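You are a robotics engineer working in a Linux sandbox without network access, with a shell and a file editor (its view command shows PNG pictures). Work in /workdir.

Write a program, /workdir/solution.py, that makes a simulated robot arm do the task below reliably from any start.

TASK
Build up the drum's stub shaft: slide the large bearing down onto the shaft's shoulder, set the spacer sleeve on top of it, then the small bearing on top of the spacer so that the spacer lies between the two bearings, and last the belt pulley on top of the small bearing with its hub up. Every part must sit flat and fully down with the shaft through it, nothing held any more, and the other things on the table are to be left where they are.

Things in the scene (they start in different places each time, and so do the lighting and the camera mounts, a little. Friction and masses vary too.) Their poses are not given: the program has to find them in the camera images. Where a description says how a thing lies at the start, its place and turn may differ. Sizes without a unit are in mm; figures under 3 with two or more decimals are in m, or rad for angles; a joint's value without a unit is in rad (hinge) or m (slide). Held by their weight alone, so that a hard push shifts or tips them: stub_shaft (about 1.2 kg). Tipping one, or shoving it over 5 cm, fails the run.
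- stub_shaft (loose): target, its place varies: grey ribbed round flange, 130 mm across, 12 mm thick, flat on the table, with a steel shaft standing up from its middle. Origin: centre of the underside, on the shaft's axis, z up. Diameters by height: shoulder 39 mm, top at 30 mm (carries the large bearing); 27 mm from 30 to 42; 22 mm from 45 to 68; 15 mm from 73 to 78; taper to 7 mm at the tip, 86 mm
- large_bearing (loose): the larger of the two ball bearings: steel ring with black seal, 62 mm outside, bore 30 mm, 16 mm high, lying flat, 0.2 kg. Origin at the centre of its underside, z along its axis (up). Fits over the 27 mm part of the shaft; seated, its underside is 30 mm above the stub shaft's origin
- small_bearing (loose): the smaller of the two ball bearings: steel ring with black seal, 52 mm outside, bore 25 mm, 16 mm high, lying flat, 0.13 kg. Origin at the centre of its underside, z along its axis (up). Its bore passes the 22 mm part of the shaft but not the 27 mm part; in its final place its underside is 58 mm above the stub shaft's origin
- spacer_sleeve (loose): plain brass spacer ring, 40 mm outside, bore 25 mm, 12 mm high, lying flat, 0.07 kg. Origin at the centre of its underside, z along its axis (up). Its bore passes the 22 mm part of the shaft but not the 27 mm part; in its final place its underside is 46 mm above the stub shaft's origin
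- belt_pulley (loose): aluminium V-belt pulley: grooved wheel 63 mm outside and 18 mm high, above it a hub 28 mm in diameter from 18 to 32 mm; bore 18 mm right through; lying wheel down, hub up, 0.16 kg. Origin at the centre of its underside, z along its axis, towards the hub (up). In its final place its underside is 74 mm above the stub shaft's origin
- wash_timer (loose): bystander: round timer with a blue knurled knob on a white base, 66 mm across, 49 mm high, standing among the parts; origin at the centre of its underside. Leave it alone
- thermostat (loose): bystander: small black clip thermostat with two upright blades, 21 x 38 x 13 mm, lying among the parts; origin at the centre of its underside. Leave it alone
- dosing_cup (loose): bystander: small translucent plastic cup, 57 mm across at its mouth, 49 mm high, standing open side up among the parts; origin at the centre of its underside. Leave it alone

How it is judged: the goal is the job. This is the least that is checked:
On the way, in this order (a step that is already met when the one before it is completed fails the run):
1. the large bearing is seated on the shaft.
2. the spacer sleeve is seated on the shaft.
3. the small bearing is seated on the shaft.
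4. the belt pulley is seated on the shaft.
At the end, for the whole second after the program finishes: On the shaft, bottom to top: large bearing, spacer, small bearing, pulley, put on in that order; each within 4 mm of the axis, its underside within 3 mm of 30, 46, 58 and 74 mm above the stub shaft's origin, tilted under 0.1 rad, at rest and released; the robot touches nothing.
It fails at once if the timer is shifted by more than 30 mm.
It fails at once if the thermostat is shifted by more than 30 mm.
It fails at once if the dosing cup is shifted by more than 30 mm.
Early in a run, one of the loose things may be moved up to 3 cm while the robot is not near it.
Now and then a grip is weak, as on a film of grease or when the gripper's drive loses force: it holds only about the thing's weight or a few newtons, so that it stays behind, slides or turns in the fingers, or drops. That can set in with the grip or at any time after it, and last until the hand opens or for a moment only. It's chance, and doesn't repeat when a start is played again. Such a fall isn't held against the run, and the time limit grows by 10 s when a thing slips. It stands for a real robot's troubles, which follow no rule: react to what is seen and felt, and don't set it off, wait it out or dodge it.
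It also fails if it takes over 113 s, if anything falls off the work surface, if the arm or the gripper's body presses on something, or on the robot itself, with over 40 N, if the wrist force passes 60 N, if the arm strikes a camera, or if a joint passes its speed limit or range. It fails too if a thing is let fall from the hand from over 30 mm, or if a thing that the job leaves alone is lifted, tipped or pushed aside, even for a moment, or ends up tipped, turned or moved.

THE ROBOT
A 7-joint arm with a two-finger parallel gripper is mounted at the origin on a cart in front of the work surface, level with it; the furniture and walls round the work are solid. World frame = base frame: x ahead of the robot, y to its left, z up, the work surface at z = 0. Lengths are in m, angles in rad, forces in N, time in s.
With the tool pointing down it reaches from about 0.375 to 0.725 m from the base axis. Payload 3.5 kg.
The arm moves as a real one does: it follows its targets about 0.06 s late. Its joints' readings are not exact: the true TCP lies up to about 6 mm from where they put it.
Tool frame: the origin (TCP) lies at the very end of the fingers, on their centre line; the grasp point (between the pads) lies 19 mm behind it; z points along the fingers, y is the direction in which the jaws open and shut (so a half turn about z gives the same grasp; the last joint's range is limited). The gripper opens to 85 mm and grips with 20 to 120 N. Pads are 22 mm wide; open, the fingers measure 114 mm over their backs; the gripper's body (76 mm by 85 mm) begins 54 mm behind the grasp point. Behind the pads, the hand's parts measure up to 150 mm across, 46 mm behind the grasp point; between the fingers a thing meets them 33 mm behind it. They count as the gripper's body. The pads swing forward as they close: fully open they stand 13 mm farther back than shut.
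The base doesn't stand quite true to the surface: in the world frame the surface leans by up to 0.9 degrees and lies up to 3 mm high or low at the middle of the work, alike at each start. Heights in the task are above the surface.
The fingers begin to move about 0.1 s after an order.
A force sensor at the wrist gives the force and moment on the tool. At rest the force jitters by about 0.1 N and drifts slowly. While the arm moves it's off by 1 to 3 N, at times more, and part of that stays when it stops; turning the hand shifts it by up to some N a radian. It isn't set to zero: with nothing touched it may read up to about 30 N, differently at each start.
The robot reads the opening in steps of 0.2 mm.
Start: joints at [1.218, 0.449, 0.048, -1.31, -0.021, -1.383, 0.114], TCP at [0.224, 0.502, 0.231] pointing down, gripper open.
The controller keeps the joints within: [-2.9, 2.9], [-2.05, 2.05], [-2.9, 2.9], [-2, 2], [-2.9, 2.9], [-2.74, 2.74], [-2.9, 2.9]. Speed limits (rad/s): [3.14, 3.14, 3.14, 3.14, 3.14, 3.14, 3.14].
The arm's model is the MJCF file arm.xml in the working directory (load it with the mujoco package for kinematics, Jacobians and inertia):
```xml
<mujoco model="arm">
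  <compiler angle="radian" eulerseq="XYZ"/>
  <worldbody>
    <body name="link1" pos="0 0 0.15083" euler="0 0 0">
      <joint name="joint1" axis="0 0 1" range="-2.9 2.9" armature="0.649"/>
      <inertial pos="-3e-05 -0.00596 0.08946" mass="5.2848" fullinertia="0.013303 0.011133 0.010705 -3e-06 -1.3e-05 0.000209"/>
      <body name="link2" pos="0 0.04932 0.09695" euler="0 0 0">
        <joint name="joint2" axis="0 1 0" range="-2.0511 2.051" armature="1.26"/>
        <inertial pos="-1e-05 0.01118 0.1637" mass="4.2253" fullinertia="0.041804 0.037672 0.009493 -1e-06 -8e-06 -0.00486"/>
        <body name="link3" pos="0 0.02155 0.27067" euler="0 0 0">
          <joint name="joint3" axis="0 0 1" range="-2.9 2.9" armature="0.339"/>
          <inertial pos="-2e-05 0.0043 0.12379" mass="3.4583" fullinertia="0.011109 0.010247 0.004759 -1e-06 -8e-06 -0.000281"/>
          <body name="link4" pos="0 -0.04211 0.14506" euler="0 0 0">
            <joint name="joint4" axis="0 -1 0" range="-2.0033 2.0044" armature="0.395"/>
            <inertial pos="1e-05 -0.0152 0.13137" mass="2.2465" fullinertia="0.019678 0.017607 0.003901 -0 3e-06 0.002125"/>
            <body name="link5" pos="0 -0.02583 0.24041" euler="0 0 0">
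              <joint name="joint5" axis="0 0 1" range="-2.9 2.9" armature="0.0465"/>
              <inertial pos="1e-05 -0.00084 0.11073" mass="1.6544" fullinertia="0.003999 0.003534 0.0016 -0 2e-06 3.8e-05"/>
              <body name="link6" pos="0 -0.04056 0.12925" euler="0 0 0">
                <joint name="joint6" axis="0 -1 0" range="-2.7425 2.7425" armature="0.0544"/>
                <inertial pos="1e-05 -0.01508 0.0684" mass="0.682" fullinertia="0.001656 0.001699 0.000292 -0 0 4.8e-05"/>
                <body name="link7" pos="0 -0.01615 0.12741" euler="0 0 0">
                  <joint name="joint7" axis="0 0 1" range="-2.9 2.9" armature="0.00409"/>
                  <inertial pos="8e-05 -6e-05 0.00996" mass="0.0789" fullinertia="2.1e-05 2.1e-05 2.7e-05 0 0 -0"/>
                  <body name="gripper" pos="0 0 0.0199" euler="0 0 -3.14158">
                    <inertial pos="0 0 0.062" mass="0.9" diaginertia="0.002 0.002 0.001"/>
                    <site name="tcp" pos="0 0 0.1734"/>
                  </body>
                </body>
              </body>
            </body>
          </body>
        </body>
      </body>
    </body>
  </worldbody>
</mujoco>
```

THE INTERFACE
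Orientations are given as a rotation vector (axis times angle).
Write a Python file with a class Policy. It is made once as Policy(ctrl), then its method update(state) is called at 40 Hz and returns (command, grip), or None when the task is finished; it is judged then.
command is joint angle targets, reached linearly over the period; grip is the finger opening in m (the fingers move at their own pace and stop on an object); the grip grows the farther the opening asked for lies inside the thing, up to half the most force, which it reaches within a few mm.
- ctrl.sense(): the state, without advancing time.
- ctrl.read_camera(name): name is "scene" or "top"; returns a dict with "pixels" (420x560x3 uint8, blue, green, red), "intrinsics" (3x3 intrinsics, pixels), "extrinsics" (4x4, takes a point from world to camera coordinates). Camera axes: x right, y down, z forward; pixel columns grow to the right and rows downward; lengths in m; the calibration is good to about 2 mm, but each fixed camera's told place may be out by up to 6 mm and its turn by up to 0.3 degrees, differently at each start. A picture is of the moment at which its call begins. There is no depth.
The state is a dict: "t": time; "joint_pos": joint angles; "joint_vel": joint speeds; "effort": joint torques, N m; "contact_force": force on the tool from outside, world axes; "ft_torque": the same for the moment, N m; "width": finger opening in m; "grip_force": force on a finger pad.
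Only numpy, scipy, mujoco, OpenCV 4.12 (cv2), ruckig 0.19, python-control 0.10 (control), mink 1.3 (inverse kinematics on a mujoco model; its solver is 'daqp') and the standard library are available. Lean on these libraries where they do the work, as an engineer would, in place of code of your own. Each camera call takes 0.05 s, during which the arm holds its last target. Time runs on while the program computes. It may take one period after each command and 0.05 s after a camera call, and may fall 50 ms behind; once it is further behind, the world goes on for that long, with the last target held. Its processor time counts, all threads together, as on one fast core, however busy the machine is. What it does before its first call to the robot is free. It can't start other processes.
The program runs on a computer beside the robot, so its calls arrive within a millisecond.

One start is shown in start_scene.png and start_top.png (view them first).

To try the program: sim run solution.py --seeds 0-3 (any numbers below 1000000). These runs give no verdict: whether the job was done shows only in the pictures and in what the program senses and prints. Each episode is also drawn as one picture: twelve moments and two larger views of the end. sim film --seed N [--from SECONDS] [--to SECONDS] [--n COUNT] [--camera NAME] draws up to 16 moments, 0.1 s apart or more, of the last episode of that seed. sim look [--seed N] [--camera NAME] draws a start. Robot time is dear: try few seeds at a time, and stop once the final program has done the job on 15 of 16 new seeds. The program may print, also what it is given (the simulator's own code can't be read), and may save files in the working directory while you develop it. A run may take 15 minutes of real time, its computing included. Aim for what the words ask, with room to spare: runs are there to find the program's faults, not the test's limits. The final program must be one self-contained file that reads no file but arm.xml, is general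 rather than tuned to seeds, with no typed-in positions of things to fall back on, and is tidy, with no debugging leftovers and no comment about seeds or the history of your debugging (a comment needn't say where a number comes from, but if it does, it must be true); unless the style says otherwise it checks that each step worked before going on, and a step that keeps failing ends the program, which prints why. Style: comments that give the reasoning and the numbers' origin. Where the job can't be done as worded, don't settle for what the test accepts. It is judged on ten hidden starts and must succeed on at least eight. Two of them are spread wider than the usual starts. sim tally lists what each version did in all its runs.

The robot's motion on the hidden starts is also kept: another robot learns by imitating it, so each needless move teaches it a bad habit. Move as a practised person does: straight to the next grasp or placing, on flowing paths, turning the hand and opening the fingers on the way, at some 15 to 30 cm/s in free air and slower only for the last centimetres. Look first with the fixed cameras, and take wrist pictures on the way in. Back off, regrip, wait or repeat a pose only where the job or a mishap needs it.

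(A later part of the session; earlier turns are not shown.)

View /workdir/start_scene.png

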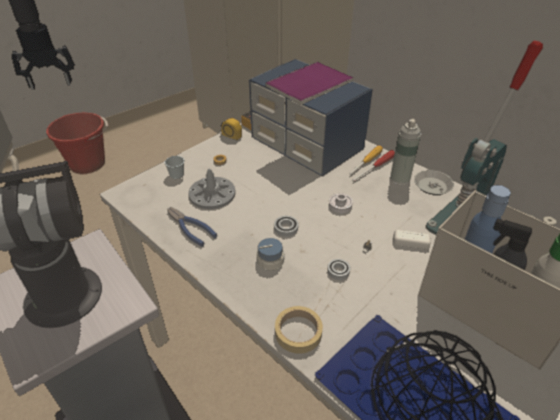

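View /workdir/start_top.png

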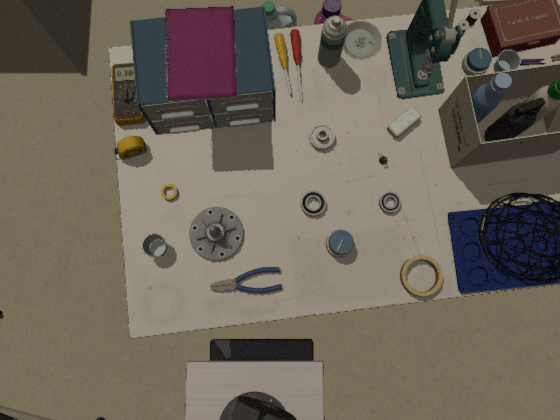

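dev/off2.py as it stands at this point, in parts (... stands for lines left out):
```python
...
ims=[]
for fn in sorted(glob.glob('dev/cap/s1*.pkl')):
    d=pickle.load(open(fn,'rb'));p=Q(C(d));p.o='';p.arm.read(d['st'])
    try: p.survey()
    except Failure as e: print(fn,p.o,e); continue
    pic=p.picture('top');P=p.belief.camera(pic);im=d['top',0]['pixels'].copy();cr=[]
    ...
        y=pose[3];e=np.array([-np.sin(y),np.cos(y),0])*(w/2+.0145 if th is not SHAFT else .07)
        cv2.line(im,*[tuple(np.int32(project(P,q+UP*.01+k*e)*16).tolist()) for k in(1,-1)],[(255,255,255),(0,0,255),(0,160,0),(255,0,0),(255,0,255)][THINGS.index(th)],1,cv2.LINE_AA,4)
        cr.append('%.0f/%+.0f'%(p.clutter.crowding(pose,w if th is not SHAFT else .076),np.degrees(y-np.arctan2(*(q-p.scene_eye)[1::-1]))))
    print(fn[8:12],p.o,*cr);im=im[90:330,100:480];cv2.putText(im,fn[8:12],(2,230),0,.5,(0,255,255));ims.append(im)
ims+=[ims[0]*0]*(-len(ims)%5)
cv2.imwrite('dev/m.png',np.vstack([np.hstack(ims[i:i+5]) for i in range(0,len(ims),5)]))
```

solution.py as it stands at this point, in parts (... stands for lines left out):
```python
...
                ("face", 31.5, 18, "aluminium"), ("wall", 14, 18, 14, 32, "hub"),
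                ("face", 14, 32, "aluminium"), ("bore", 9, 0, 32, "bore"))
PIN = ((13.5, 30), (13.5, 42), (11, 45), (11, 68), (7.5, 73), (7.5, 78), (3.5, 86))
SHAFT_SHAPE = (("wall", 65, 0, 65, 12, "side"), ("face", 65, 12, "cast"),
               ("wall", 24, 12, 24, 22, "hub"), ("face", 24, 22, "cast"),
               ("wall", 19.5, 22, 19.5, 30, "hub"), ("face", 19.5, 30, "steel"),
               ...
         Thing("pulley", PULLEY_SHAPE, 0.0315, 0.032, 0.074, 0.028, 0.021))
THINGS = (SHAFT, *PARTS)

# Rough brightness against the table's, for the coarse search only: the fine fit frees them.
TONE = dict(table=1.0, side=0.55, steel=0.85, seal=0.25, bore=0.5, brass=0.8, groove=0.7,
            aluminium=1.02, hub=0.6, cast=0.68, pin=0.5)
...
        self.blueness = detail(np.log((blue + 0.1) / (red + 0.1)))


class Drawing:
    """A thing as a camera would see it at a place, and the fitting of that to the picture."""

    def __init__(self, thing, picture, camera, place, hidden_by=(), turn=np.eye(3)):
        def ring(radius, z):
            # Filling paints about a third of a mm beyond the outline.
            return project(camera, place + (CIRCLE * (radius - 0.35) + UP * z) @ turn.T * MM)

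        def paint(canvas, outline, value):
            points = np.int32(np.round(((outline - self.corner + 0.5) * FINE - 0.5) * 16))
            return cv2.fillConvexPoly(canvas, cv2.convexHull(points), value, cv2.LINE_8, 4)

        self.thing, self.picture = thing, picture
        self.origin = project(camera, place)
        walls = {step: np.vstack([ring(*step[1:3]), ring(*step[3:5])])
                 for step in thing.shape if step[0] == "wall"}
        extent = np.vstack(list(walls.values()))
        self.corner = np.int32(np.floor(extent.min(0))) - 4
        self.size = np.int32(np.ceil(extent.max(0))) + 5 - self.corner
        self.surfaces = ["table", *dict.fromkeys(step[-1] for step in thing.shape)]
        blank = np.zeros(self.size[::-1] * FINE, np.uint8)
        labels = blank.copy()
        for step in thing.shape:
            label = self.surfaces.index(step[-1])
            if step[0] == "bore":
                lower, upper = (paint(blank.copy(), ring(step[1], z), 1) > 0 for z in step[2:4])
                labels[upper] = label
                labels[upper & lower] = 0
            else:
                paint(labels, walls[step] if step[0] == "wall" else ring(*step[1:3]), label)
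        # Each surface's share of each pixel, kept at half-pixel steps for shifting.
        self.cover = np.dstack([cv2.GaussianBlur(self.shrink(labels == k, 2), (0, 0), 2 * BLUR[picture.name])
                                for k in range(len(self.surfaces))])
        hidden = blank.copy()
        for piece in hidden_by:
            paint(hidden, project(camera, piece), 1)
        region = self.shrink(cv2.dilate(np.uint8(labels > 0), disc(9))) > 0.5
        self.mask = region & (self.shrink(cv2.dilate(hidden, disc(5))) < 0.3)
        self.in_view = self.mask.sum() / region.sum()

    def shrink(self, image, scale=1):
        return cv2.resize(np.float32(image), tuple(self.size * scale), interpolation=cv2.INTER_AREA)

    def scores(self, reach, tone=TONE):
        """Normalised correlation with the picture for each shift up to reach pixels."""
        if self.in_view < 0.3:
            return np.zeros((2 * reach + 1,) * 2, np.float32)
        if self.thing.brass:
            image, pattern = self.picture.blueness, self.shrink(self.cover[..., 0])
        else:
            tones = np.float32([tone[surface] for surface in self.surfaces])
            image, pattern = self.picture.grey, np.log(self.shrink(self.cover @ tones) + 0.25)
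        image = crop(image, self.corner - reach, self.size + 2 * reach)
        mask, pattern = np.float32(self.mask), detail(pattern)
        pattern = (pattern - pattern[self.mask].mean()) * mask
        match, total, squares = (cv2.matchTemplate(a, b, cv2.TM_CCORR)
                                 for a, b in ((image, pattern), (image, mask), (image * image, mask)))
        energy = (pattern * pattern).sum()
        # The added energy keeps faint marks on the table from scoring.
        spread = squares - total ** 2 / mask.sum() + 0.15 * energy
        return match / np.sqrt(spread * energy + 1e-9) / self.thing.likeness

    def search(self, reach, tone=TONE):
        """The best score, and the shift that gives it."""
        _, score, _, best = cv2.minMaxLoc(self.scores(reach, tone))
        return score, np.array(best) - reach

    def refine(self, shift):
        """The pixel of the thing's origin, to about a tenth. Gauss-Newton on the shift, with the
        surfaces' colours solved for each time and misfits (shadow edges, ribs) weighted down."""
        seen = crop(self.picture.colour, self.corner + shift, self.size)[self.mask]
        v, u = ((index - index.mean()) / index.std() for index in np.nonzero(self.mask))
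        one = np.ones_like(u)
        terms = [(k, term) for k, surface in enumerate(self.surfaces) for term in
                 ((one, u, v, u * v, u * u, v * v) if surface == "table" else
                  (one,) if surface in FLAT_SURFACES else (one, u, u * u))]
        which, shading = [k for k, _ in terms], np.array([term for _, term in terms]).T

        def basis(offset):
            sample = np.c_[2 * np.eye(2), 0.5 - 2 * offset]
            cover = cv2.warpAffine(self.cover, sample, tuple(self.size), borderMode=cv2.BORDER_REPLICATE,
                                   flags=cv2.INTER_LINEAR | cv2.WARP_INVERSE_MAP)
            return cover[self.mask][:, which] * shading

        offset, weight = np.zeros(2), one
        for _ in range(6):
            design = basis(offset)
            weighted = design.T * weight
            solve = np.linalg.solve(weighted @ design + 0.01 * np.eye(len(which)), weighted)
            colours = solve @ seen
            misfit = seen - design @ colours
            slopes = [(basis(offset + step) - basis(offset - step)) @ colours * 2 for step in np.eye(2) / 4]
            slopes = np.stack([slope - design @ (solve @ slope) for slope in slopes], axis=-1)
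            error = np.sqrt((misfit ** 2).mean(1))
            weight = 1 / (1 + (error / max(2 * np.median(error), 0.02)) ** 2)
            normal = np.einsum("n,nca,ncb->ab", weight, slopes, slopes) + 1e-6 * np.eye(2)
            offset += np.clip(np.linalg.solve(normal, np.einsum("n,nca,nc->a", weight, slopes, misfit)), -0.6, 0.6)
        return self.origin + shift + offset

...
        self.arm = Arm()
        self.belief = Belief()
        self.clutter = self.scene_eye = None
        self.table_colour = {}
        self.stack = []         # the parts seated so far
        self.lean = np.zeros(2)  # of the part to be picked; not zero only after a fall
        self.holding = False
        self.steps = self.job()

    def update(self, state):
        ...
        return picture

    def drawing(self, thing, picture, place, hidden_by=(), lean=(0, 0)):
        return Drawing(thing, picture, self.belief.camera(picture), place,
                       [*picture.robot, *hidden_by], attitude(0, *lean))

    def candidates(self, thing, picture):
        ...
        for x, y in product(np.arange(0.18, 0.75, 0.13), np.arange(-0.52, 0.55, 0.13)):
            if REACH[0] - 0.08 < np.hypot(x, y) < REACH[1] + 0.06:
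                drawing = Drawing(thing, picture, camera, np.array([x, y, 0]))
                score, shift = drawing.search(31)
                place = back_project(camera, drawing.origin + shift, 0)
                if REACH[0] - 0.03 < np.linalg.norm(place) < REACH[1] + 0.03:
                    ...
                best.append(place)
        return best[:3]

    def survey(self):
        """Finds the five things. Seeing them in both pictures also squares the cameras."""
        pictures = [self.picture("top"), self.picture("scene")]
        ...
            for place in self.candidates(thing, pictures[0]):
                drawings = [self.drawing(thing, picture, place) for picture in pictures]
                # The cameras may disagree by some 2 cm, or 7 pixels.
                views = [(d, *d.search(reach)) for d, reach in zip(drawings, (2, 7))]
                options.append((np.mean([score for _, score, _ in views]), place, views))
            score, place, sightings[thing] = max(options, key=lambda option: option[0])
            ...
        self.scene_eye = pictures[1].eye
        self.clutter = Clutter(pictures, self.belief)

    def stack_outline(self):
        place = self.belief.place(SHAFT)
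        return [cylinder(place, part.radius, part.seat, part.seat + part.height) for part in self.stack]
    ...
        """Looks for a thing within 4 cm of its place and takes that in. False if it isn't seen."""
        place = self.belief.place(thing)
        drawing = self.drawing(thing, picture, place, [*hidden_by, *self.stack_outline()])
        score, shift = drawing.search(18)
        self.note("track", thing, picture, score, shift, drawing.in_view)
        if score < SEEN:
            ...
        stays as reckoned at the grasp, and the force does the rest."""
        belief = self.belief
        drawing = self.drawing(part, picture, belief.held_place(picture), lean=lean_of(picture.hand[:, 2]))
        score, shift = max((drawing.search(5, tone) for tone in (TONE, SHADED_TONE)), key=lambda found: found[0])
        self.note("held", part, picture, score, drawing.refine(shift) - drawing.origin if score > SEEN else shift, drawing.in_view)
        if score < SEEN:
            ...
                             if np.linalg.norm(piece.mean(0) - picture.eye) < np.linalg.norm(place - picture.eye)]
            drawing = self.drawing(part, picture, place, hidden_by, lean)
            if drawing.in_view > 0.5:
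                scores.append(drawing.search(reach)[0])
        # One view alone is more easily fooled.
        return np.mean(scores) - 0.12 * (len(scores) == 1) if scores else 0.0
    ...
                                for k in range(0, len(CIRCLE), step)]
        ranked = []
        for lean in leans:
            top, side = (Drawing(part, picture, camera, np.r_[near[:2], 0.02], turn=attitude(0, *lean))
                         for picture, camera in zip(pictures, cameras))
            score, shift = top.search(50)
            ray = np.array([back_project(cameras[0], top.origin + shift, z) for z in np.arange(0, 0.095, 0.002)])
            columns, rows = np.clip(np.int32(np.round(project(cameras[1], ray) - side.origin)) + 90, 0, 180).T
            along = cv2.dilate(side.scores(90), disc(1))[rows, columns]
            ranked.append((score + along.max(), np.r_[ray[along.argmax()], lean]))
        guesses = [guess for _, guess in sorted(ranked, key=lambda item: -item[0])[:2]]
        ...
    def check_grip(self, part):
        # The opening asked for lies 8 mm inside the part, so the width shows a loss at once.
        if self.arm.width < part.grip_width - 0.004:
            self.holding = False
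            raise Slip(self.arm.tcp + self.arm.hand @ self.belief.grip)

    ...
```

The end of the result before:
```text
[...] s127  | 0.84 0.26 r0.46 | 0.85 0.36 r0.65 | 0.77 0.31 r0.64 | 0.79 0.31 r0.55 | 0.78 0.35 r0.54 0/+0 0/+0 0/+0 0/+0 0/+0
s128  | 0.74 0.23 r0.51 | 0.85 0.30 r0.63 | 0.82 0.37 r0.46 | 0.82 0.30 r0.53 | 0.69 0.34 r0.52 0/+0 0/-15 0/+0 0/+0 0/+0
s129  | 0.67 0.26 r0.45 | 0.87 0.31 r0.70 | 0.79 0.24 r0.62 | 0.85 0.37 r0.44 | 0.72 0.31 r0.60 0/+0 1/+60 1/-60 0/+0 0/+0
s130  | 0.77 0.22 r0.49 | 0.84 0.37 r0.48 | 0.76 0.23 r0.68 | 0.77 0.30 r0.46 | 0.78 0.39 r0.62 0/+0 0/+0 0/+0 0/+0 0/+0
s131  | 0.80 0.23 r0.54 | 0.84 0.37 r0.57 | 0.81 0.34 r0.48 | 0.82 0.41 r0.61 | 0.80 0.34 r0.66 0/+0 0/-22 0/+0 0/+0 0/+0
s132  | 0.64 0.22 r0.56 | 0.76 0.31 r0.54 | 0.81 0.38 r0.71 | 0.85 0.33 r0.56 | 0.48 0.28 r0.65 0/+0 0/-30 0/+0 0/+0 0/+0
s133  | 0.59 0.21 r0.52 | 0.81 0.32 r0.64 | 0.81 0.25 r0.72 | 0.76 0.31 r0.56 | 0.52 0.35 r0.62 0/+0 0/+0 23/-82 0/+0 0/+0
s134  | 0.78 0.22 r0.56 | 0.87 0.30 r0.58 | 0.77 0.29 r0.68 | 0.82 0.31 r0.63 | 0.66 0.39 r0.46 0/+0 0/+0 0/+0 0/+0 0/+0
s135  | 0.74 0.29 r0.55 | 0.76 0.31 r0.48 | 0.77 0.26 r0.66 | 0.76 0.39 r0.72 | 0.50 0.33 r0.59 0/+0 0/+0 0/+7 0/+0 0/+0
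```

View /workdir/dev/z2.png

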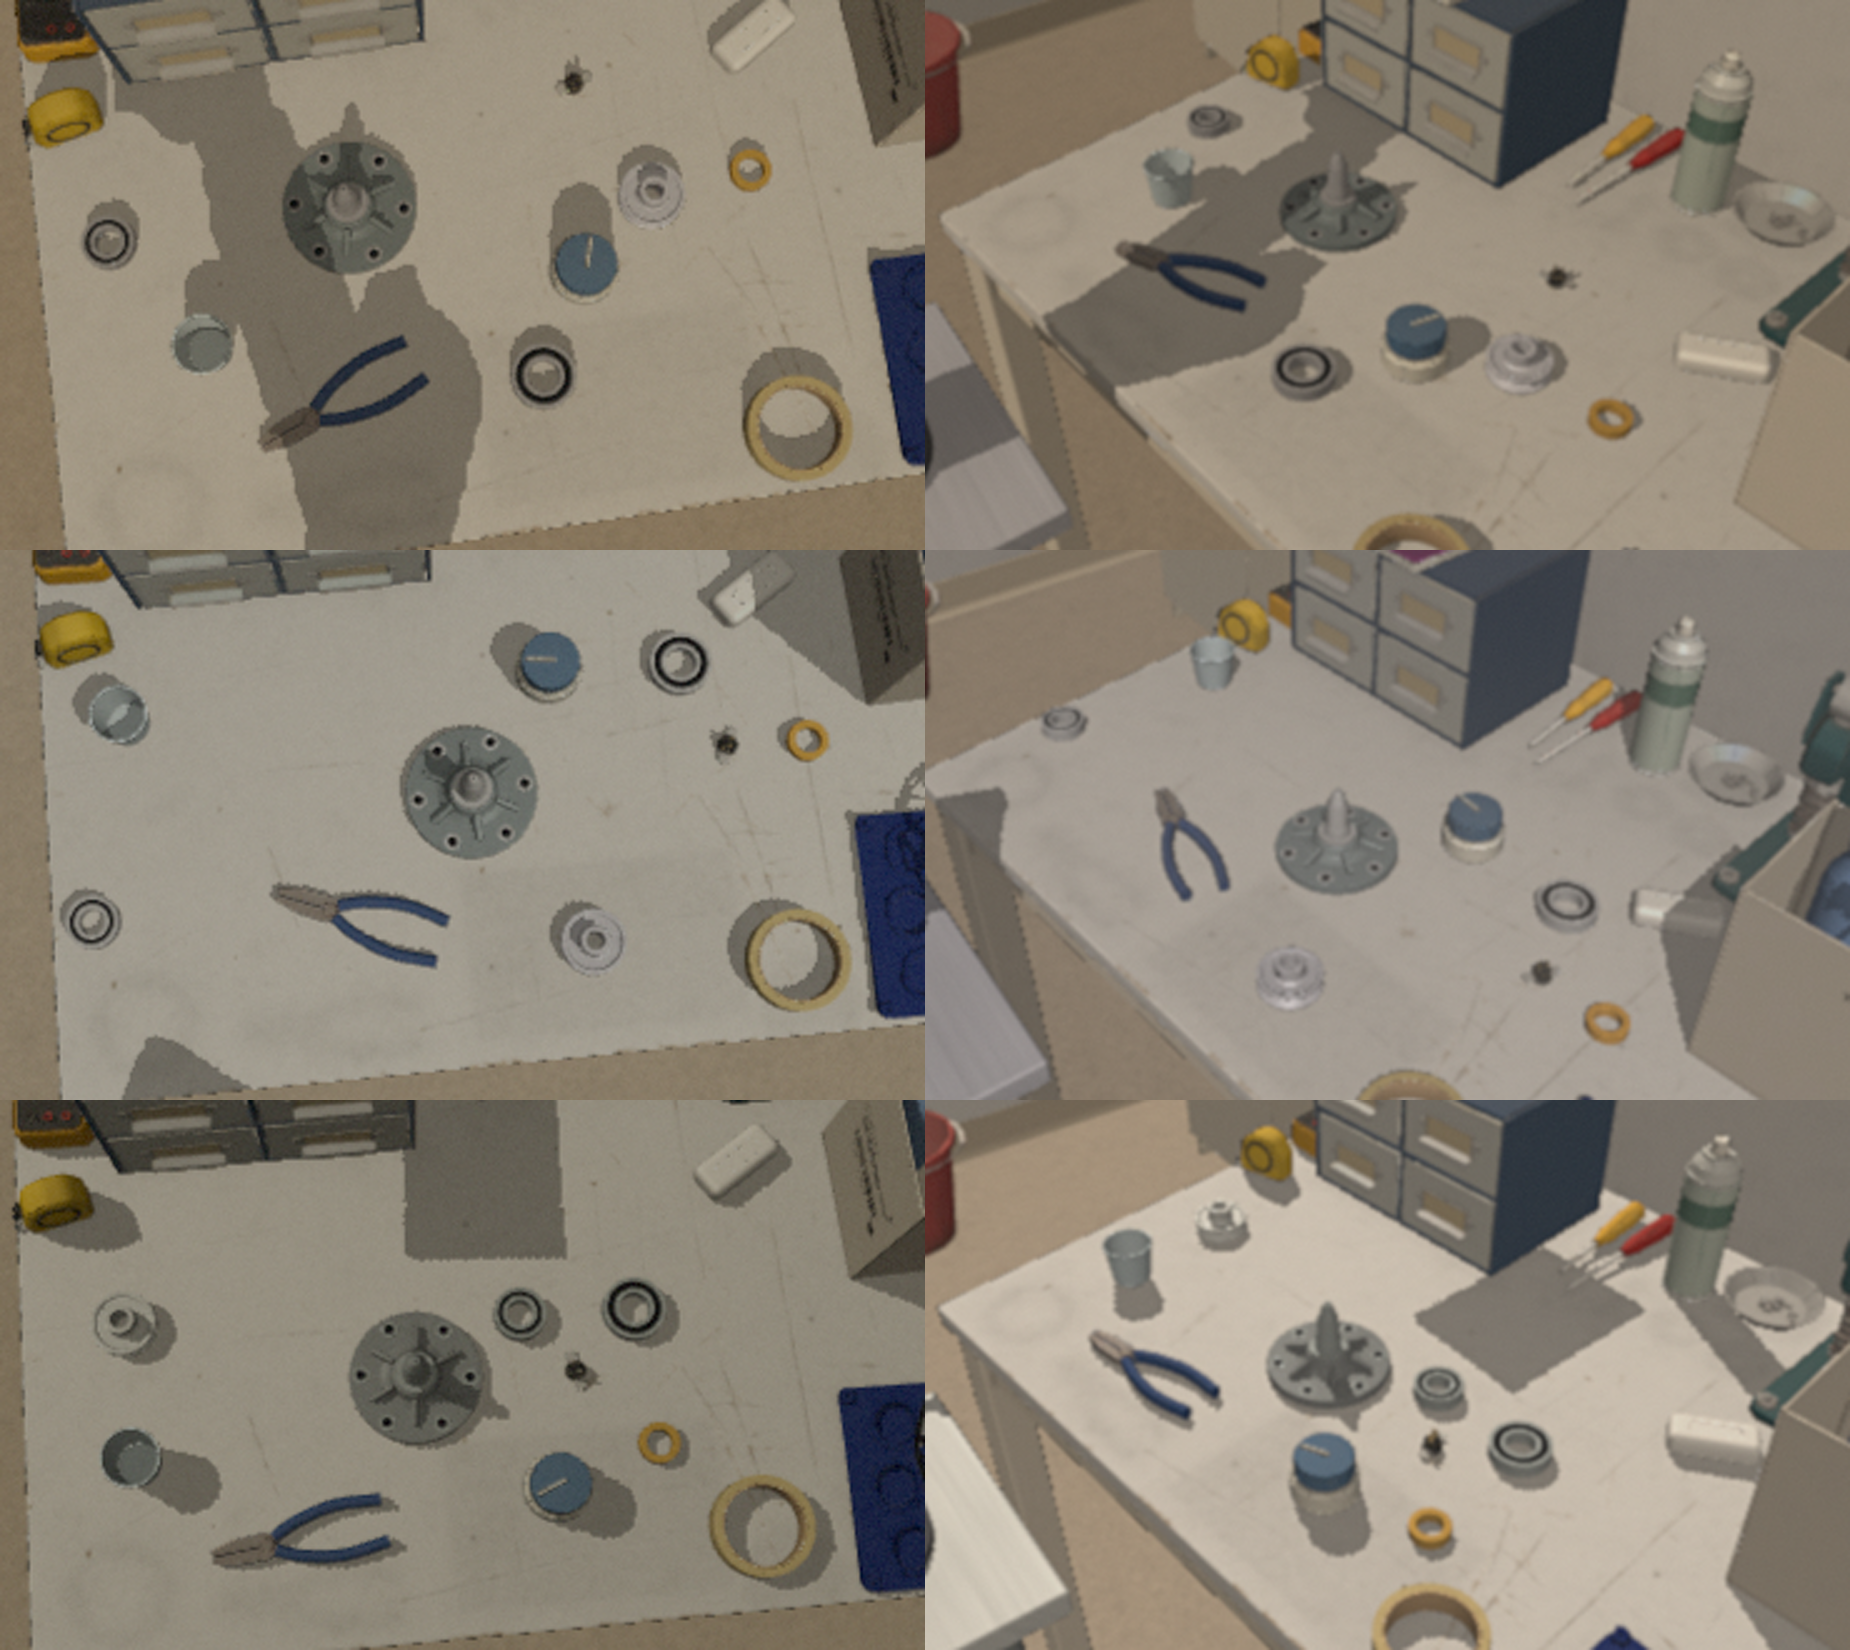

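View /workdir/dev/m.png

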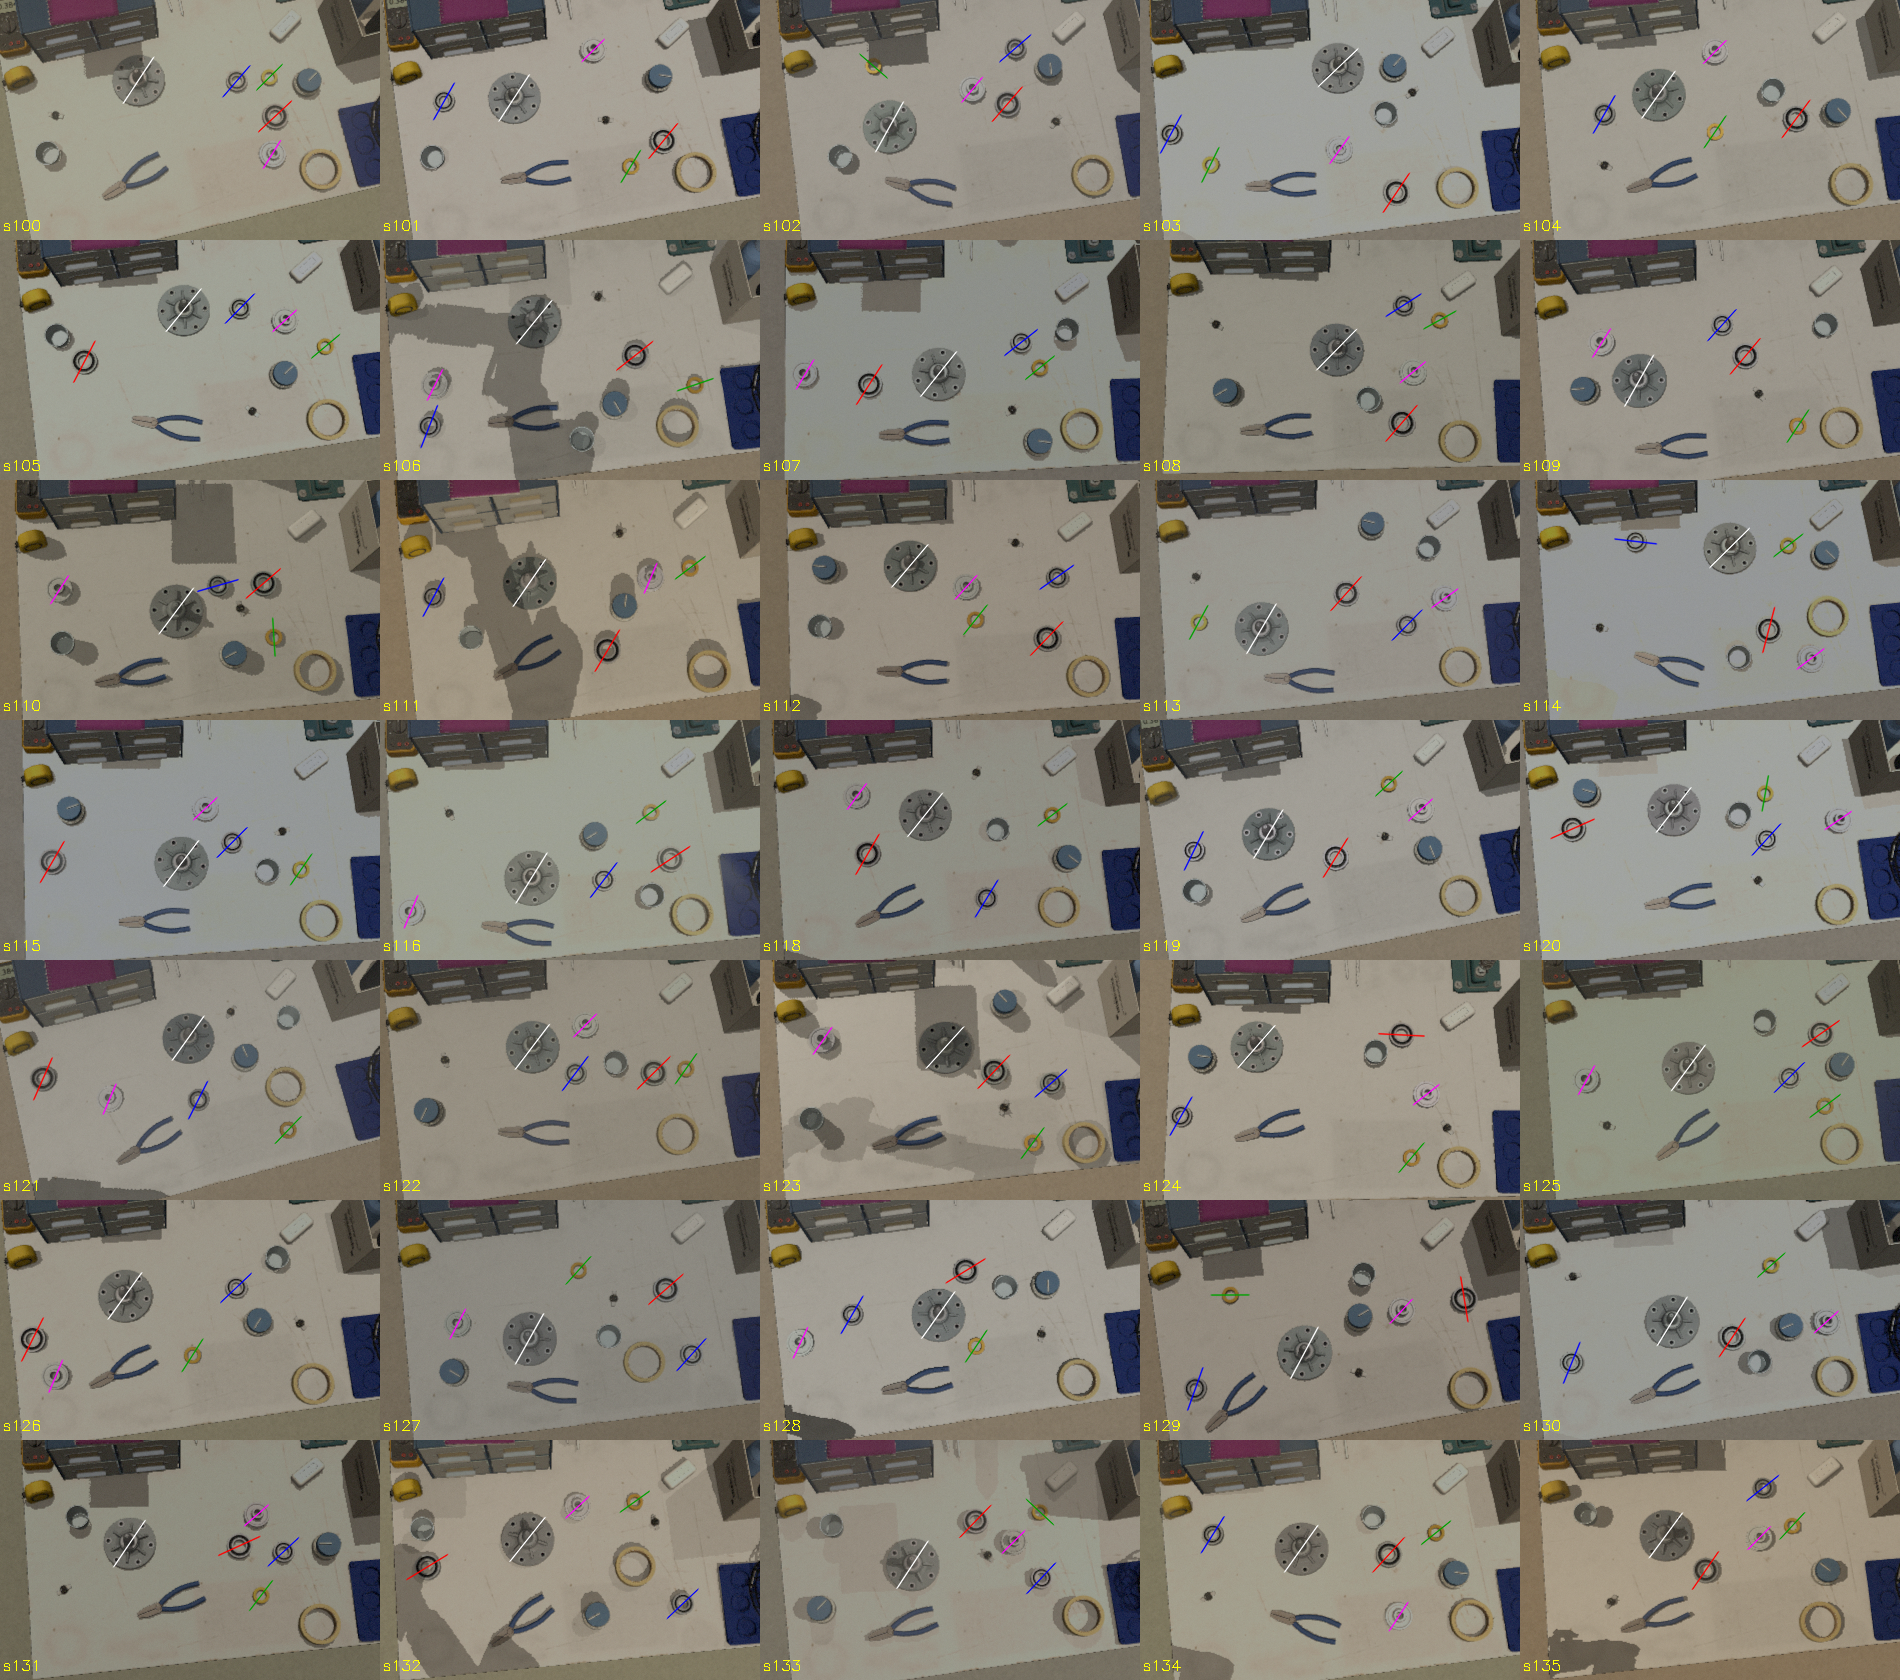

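```bash
cd /workdir; cp solution.py dev/v1.py; python - <<'E'
s=open('solution.py').read()
def rep(a,b):
    global s
    assert s.count(a)==1,(s.count(a),a)
    s=s.replace(a,b)
def between(a,b,new):
    global s
    i=s.index(a);j=s.index(b,i);s=s[:i]+new+s[j:]
between("# Rough brightness against","\n\n# -----",'''# Rough brightness against the table's in the same light, judged from pictures. It serves the
# coarse search only: the fine fit frees all colours.
TONE = dict(table=1.0, side=0.92, steel=0.85, seal=0.25, bore=0.85, brass=0.8, groove=1.0,
            aluminium=1.02, hub=1.0, cast=0.68, rim=0.75, pin=0.85)
AMBIENT = 0.58  # a shadow on the table is about this bright
''')
rep('(("wall", 65, 0, 65, 12, "side")','(("wall", 65, 0, 65, 12, "rim")')
between("class Drawing:","    def refine(",'''class Drawing:
    """A thing as a camera would see it in a pose, and the fitting of that to the picture."""

    def __init__(self, thing, picture, camera, place, lean=(0, 0), hidden_by=()):
        self.thing, self.picture, self.camera, self.place = thing, picture, camera, place
        self.turn = attitude(0, *lean)
        self.origin = project(camera, place)
        outlines = [np.vstack([self.ring(*step[1:3]), self.ring(*step[3:5])]) if step[0] == "wall"
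                    else self.ring(*step[1:3]) for step in thing.shape]
        extent = np.vstack(outlines)
        self.corner = np.int32(np.floor(extent.min(0))) - 4
        self.size = np.int32(np.ceil(extent.max(0))) + 5 - self.corner
        # Each surface with the last step that draws it. The table is number 0.
        self.surfaces = {"table": ("face", np.inf, 0), **{step[-1]: step for step in thing.shape}}
        self.labels = np.zeros(self.size[::-1] * FINE, np.uint8)
        for step, outline in zip(thing.shape, outlines):
            label = list(self.surfaces).index(step[-1])
            if step[0] == "bore":
                mouth = self.area([self.ring(step[1], step[3])])
                self.labels[mouth] = label
                self.labels[mouth & self.area([outline])] = 0
            else:
                self.labels[self.area([outline])] = label
        # The fit uses the thing and two pixels round it, less what is hidden and one pixel round that.
        hidden = self.area([project(camera, piece) for piece in hidden_by])
        region = self.shrink(cv2.dilate(np.uint8(self.labels > 0), disc(9))) > 0.5
        self.mask = region & (self.shrink(cv2.dilate(np.uint8(hidden), disc(5))) < 0.3)
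        self.in_view = self.mask.sum() / region.sum()

    def ring(self, radius, z, shift=0.0):
        """Pixels of a circle of the shape, in mm. Filling paints about 0.35 mm beyond an outline."""
        return project(self.camera, self.place + ((CIRCLE * (radius - 0.35) + UP * z) @ self.turn.T + shift) * MM)

    def area(self, outlines):
        canvas = np.zeros_like(self.labels)
        for outline in outlines:
            points = np.int32(np.round(((outline - self.corner + 0.5) * FINE - 0.5) * 16))
            cv2.fillConvexPoly(canvas, cv2.convexHull(points), 1, cv2.LINE_8, 4)
        return canvas > 0

    def shrink(self, image, scale=1):
        return cv2.resize(np.float32(image), tuple(self.size * scale), interpolation=cv2.INTER_AREA)

    def soften(self, image, scale=1):
        return cv2.GaussianBlur(self.shrink(image, scale), (0, 0), scale * BLUR[self.picture.name])

    def brightness(self, light):
        """Matt shading with cast shadows. light: the way to the lamp, scaled to z = 1; or None for
        a thing in the hand's shadow, seen against the lit table."""
        tone = np.float32([TONE[surface] for surface in self.surfaces])[self.labels]
        if light is None:
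            return tone * np.where(self.labels > 0, AMBIENT, 1)
        # A wall's normal follows from how far a point lies to the side of the axis, as seen.
        facing = (self.picture.eye - self.place) * (1, 1, 0)
        facing /= np.linalg.norm(facing)
        side = np.cross(UP, facing)
        to_mm = np.linalg.inv((project(self.camera, self.place + MM * np.array([side, facing])) - self.origin).T)[0]
        columns, rows = ((np.arange(n * FINE) + 0.5) / FINE - 0.5 + c for n, c in zip(self.size, self.corner - self.origin))
        across = to_mm[0] * columns + to_mm[1] * rows[:, None]
        lit = np.ones(self.labels.shape)
        for label, (kind, radius, z, *_) in enumerate(self.surfaces.values()):
            here = self.labels == label
            if kind != "face":
                sine = np.clip(across[here] / (radius + 2), -1, 1) * (-1 if kind == "bore" else 1)
                lit[here] = np.maximum(sine * (side @ light) + np.sqrt(1 - sine ** 2) * (facing @ light), 0)
            elif label or self.place[2] < 0.003:  # the table is shaded only by what lies on it
                casters = [np.vstack([self.ring(r, h, (z - h) * light) for r, h in (step[1:3], step[3:5])])
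                           for step in self.thing.shape if step[0] == "wall" and step[2] >= z]
                if not label:
                    here &= ~self.area([self.ring(step[1], step[3]) for step in self.thing.shape if step[0] == "bore"])
                lit[here & self.area(casters)] = 0
        return tone * (AMBIENT + (1 - AMBIENT) * lit)

    def scores(self, reach, light):
        """Normalised correlation with the picture for each shift up to reach pixels."""
        if self.in_view < 0.3:
            return np.zeros((2 * reach + 1,) * 2, np.float32)
        if self.thing.brass:  # its colour shows in any light
            image, pattern = self.picture.blueness, self.soften(self.labels == 0)
        else:
            image, pattern = self.picture.grey, np.log(self.soften(self.brightness(light)) + 0.25)
        image = crop(image, self.corner - reach, self.size + 2 * reach)
        mask, pattern = np.float32(self.mask), detail(pattern)
        pattern = (pattern - pattern[self.mask].mean()) * mask
        match, total, squares = (cv2.matchTemplate(a, b, cv2.TM_CCORR)
                                 for a, b in ((image, pattern), (image, mask), (image * image, mask)))
        energy = (pattern * pattern).sum()
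        # The added energy keeps faint marks on the table from scoring.
        spread = squares - total ** 2 / mask.sum() + 0.15 * energy
        return match / np.sqrt(spread * energy + 1e-9) / self.thing.likeness

    def search(self, reach, light):
        """The best score, and the shift that gives it."""
        _, score, _, best = cv2.minMaxLoc(self.scores(reach, light))
        return score, np.array(best) - reach

''')
rep('''        terms = [(k, term) for k, surface in enumerate(self.surfaces) for term in
                 ((one, u, v, u * v, u * u, v * v) if surface == "table" else
                  (one,) if surface in FLAT_SURFACES else (one, u, u * u))]
''','''        # A face has one colour, a wall's varies across it, and the ground's in both directions.
        terms = [(k, term) for k, step in enumerate(self.surfaces.values()) for term in
                 ((one, u, v, u * v, u * u, v * v) if k == 0 else (one,) if step[0] == "face" else (one, u, u * u))]
        # Each surface's share of each pixel, kept at half-pixel steps for shifting.
        shares = np.dstack([self.soften(self.labels == k, 2) for k in range(len(self.surfaces))])
''')
rep("cv2.warpAffine(self.cover,","cv2.warpAffine(shares,")
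rep('''        return Drawing(thing, picture, self.belief.camera(picture), place,
                       [*picture.robot, *hidden_by], attitude(0, *lean))''','''        return Drawing(thing, picture, self.belief.camera(picture), place, lean, [*picture.robot, *hidden_by])''')
rep("0.02], turn=attitude(0, *lean))","0.02], lean)")
for a in ("drawing.search(31","drawing.search(18","drawing.search(reach","top.search(50","side.scores(90","d.search(reach"):
    rep(a+")",a+", self.light)")
rep("max((drawing.search(5, tone) for tone in (TONE, SHADED_TONE))","max((drawing.search(5, light) for light in (self.light, None))")
rep("        self.table_colour = {}\n","        self.table_colour = {}\n        self.light = UP         # the way to the lamp; overhead until measured\n")
between("    def survey(","    def stack_outline(",'''    def spot(self, thing, pictures):
        """(score, place, views) of the likeliest candidate; a view is (drawing, score, shift)."""
        options = []
        for place in self.candidates(thing, pictures[0]):
            drawings = [self.drawing(thing, picture, place) for picture in pictures]
            # The cameras may disagree by some 2 cm, or 7 pixels.
            views = [(d, *d.search(reach, self.light)) for d, reach in zip(drawings, (2, 7))]
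            options.append((np.mean([score for _, score, _ in views]), place, views))
        self.note("survey", thing, np.array([o[0] for o in options]), max(options, key=lambda option: option[0])[1])
        return max(options, key=lambda option: option[0])

    def measure_light(self, drawings):
        """Climbs from overhead to the lamp direction whose shading fits the drawings best."""
        def fit(light):
            return sum(drawing.search(7, light)[0] for drawing in drawings)

        for step, count in ((0.55, 8), (0.25, 5)):
            self.light = max([self.light, *(self.light + step * CIRCLE[::len(CIRCLE) // count])], key=fit)

    def survey(self):
        """Finds the five things. Seeing them in both pictures also squares the cameras."""
        pictures = [self.picture("top"), self.picture("scene")]
        *plain, pulley = THINGS
        found = {thing: self.spot(thing, pictures) for thing in plain}
        # The pulley is as bright as the table and shows only by its shading, so that comes first.
        self.measure_light([view[0] for thing in plain if not thing.brass for view in found[thing][2]])
        found[pulley] = self.spot(pulley, pictures)
        for thing, (score, place, views) in found.items():
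            self.belief.lay(thing, place)
            for drawing, view_score, shift in views:
                if min(score, view_score) > SEEN:
                    self.belief.see(thing, drawing.picture, drawing.refine(shift), 0.15)
            if score < SEEN:
                self.unseen.add(thing)
        if SHAFT in self.unseen:
            raise Failure("the stub shaft is not to be seen within reach")
        self.scene_eye = pictures[1].eye
        self.clutter = Clutter(pictures, self.belief)

''')
rep("        self.holding = False\n        self.steps","        self.unseen = set()     # parts whose place is only a guess so far\n        self.holding = False\n        self.steps")
open('solution.py','w').write(s)
E
sed -i "s/print(fn\[8:12\],p.o,\*cr)/print(fn[8:12],p.o,p.light[:2].round(1),'%.2f'%(time.process_time()-t0))/; s/    try: p.survey/    t0=time.process_time()\n    try: p.survey/; s/s1\*.pkl/s*.pkl/" dev/off2.py;  OMP_NUM_THREADS=1 python dev/off2.py
```

```text
s000  | 0.80 0.18 r0.48 | 0.87 0.32 r0.70 | 0.75 0.34 r0.69 | 0.80 0.28 r0.48 | 0.74 0.43 r0.56 [0. 0.] 0.72
s001  | 0.79 0.22 r0.48 | 0.89 0.32 r0.57 | 0.80 0.40 r0.45 | 0.82 0.29 r0.52 | 0.78 0.48 r0.58 [0. 0.] 0.73
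s002  | 0.75 0.18 r0.54 | 0.82 0.31 r0.66 | 0.80 0.25 r0.55 | 0.78 0.27 r0.59 | 0.75 0.43 r0.59 [0.1 0.3] 0.71
s003  | 0.84 0.19 r0.55 | 0.86 0.28 r0.51 | 0.76 0.36 r0.63 | 0.82 0.28 r0.61 | 0.76 0.51 r0.44 [0. 0.] 0.74
s004  | 0.79 0.21 r0.54 | 0.83 0.34 r0.64 | 0.74 0.32 r0.50 | 0.83 0.34 r0.56 | 0.86 0.51 r0.55 [0. 0.] 0.76
s005  | 0.85 0.23 r0.58 | 0.86 0.35 r0.52 | 0.77 0.34 r0.65 | 0.82 0.27 r0.64 | 0.78 0.52 r0.45 [0. 0.] 0.71
s006  | 0.84 0.26 r0.54 | 0.88 0.34 r0.64 | 0.75 0.31 r0.65 | 0.79 0.30 r0.54 | 0.76 0.39 r0.55 [0. 0.] 0.72
s007  | 0.86 0.25 r0.60 | 0.88 0.39 r0.60 | 0.76 0.25 r0.48 | 0.89 0.29 r0.69 | 0.85 0.51 r0.54 [0. 0.] 0.73
s008  | 0.84 0.23 r0.60 | 0.85 0.34 r0.72 | 0.76 0.36 r0.49 | 0.81 0.35 r0.46 | 0.82 0.42 r0.56 [0. 0.] 0.73
s009  | 0.82 0.22 r0.61 | 0.85 0.31 r0.49 | 0.78 0.28 r0.49 | 0.86 0.33 r0.57 | 0.83 0.34 r0.58 [0.2 0. ] 0.71
s010  | 0.87 0.21 r0.54 | 0.82 0.37 r0.61 | 0.76 0.33 r0.44 | 0.82 0.33 r0.57 | 0.70 0.33 r0.57 [-0.2 -0.1] 0.71
s011  | 0.62 0.17 r0.46 | 0.79 0.35 r0.50 | 0.80 0.39 r0.55 | 0.64 0.32 r0.61 | 0.63 0.38 r0.56 [0.4 0.4] 0.74
s100  | 0.80 0.22 r0.63 | 0.80 0.34 r0.59 | 0.75 0.23 r0.68 | 0.74 0.34 r0.64 | 0.75 0.37 r0.51 [0.2 0. ] 0.72
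s101  | 0.78 0.21 r0.59 | 0.83 0.38 r0.56 | 0.77 0.26 r0.46 | 0.80 0.31 r0.62 | 0.83 0.49 r0.72 [0. 0.] 0.74
s102  | 0.79 0.19 r0.51 | 0.84 0.37 r0.58 | 0.75 0.35 r0.67 | 0.77 0.34 r0.73 | 0.79 0.37 r0.60 [0.1 0.2] 0.75
s103  | 0.84 0.25 r0.67 | 0.88 0.39 r0.43 | 0.79 0.34 r0.47 | 0.78 0.34 r0.58 | 0.75 0.54 r0.47 [0. 0.] 0.72
s104  | 0.87 0.19 r0.56 | 0.83 0.29 r0.57 | 0.80 0.37 r0.47 | 0.86 0.30 r0.54 | 0.79 0.42 r0.67 [0. 0.] 0.72
s105  | 0.82 0.19 r0.63 | 0.83 0.29 r0.55 | 0.76 0.33 r0.66 | 0.82 0.40 r0.66 | 0.86 0.44 r0.67 [0. 0.] 0.70
s106  | 0.62 0.21 r0.62 | 0.81 0.25 r0.59 | 0.79 0.25 r0.62 | 0.80 0.30 r0.43 | 0.67 0.36 r0.51 [-0.5  0.2] 0.70
s107  | 0.75 0.19 r0.49 | 0.82 0.29 r0.46 | 0.80 0.34 r0.60 | 0.83 0.31 r0.63 | 0.78 0.32 r0.53 [0. 0.] 0.75
s108  | 0.80 0.24 r0.55 | 0.87 0.36 r0.46 | 0.79 0.26 r0.72 | 0.84 0.32 r0.71 | 0.73 0.47 r0.57 [0. 0.] 0.75
s109  | 0.86 0.20 r0.49 | 0.90 0.34 r0.57 | 0.75 0.30 r0.47 | 0.87 0.27 r0.63 | 0.83 0.46 r0.60 [0. 0.] 0.73
s110  | 0.60 0.24 r0.49 | 0.84 0.47 r0.63 | 0.83 0.42 r0.53 | 0.74 0.42 r0.58 | 0.65 0.31 r0.58 [0.3 0.6] 0.74
s111  | 0.54 0.22 r0.57 | 0.86 0.32 r0.43 | 0.80 0.37 r0.70 | 0.78 0.32 r0.60 | 0.40 0.31 r0.63 [-0.8  0.1] 0.67
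s112  | 0.80 0.25 r0.62 | 0.86 0.38 r0.54 | 0.81 0.25 r0.50 | 0.80 0.34 r0.68 | 0.73 0.30 r0.57 [-0.2  0.4] 0.69
s113  | 0.89 0.27 r0.44 | 0.82 0.32 r0.54 | 0.76 0.26 r0.50 | 0.84 0.32 r0.53 | 0.81 0.52 r0.64 [0. 0.] 0.71
s114  | 0.82 0.20 r0.65 | 0.87 0.47 r0.49 | 0.80 0.25 r0.70 | 0.82 0.28 r0.66 | 0.74 0.46 r0.49 [0. 0.] 0.73
s115  | 0.88 0.27 r0.47 | 0.83 0.34 r0.51 | 0.75 0.31 r0.58 | 0.87 0.35 r0.55 | 0.80 0.50 r0.61 [0. 0.] 0.72
s116  | 0.86 0.23 r0.43 | 0.80 0.32 r0.59 | 0.71 0.33 r0.67 | 0.84 0.25 r0.47 | 0.77 0.41 r0.44 [0. 0.] 0.72
s117  | 0.55 0.24 r0.52 | 0.81 0.23 r0.71 | 0.79 0.27 r0.71 | 0.69 0.31 r0.47 | 0.39 0.30 r0.43 [-0.4 -0.4] 0.68
s118  | 0.81 0.25 r0.58 | 0.84 0.38 r0.49 | 0.72 0.22 r0.68 | 0.81 0.39 r0.42 | 0.80 0.44 r0.64 [0. 0.] 0.72
s119  | 0.89 0.21 r0.55 | 0.85 0.38 r0.49 | 0.76 0.26 r0.70 | 0.81 0.30 r0.57 | 0.81 0.48 r0.66 [0. 0.] 0.70
s120  | 0.90 0.21 r0.58 | 0.81 0.33 r0.58 | 0.78 0.25 r0.67 | 0.85 0.43 r0.56 | 0.87 0.54 r0.70 [0. 0.] 0.72
s121  | 0.83 0.21 r0.63 | 0.83 0.27 r0.62 | 0.72 0.37 r0.48 | 0.78 0.39 r0.47 | 0.69 0.36 r0.50 [-0.2  0.1] 0.69
s122  | 0.88 0.17 r0.58 | 0.83 0.27 r0.59 | 0.73 0.31 r0.65 | 0.84 0.28 r0.53 | 0.82 0.42 r0.65 [0. 0.] 0.73
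s123  | 0.59 0.19 r0.59 | 0.81 0.43 r0.56 | 0.85 0.25 r0.45 | 0.77 0.41 r0.60 | 0.63 0.46 r0.64 [0.1 0.2] 0.71
s124  | 0.92 0.20 r0.62 | 0.90 0.36 r0.72 | 0.78 0.24 r0.47 | 0.77 0.34 r0.51 | 0.87 0.48 r0.61 [0. 0.] 0.71
s125  | 0.88 0.18 r0.52 | 0.79 0.33 r0.70 | 0.74 0.33 r0.56 | 0.82 0.31 r0.57 | 0.84 0.44 r0.54 [0. 0.] 0.71
s126  | 0.82 0.26 r0.57 | 0.84 0.32 r0.54 | 0.76 0.31 r0.43 | 0.83 0.36 r0.62 | 0.78 0.36 r0.43 [0. 0.] 0.71
s127  | 0.85 0.17 r0.46 | 0.85 0.35 r0.65 | 0.77 0.31 r0.64 | 0.78 0.31 r0.55 | 0.76 0.42 r0.54 [0. 0.] 0.74
s128  | 0.75 0.23 r0.51 | 0.85 0.30 r0.63 | 0.81 0.36 r0.46 | 0.82 0.35 r0.53 | 0.69 0.45 r0.52 [0. 0.] 0.74
s129  | 0.67 0.23 r0.45 | 0.87 0.30 r0.70 | 0.79 0.26 r0.62 | 0.85 0.38 r0.44 | 0.76 0.39 r0.60 [0.2 0. ] 0.75
s130  | 0.79 0.22 r0.49 | 0.84 0.37 r0.48 | 0.75 0.22 r0.68 | 0.77 0.30 r0.46 | 0.75 0.44 r0.62 [0. 0.] 0.72
s131  | 0.82 0.22 r0.54 | 0.84 0.40 r0.57 | 0.80 0.34 r0.48 | 0.82 0.28 r0.61 | 0.82 0.38 r0.66 [0.2 0. ] 0.72
s132  | 0.64 0.22 r0.56 | 0.75 0.30 r0.54 | 0.80 0.37 r0.71 | 0.84 0.32 r0.56 | 0.53 0.28 r0.65 [-0.5 -0.2] 0.73
s133  | 0.60 0.21 r0.52 | 0.80 0.31 r0.64 | 0.80 0.24 r0.72 | 0.76 0.29 r0.56 | 0.55 0.36 r0.62 [-0.  -0.6] 0.72
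s134  | 0.79 0.19 r0.56 | 0.87 0.34 r0.58 | 0.76 0.29 r0.68 | 0.82 0.29 r0.63 | 0.62 0.44 r0.46 [0. 0.] 0.74
s135  | 0.76 0.22 r0.56 | 0.75 0.30 r0.48 | 0.76 0.25 r0.66 | 0.76 0.38 r0.72 | 0.67 0.38 r0.59 [0.  0.6] 0.74
```

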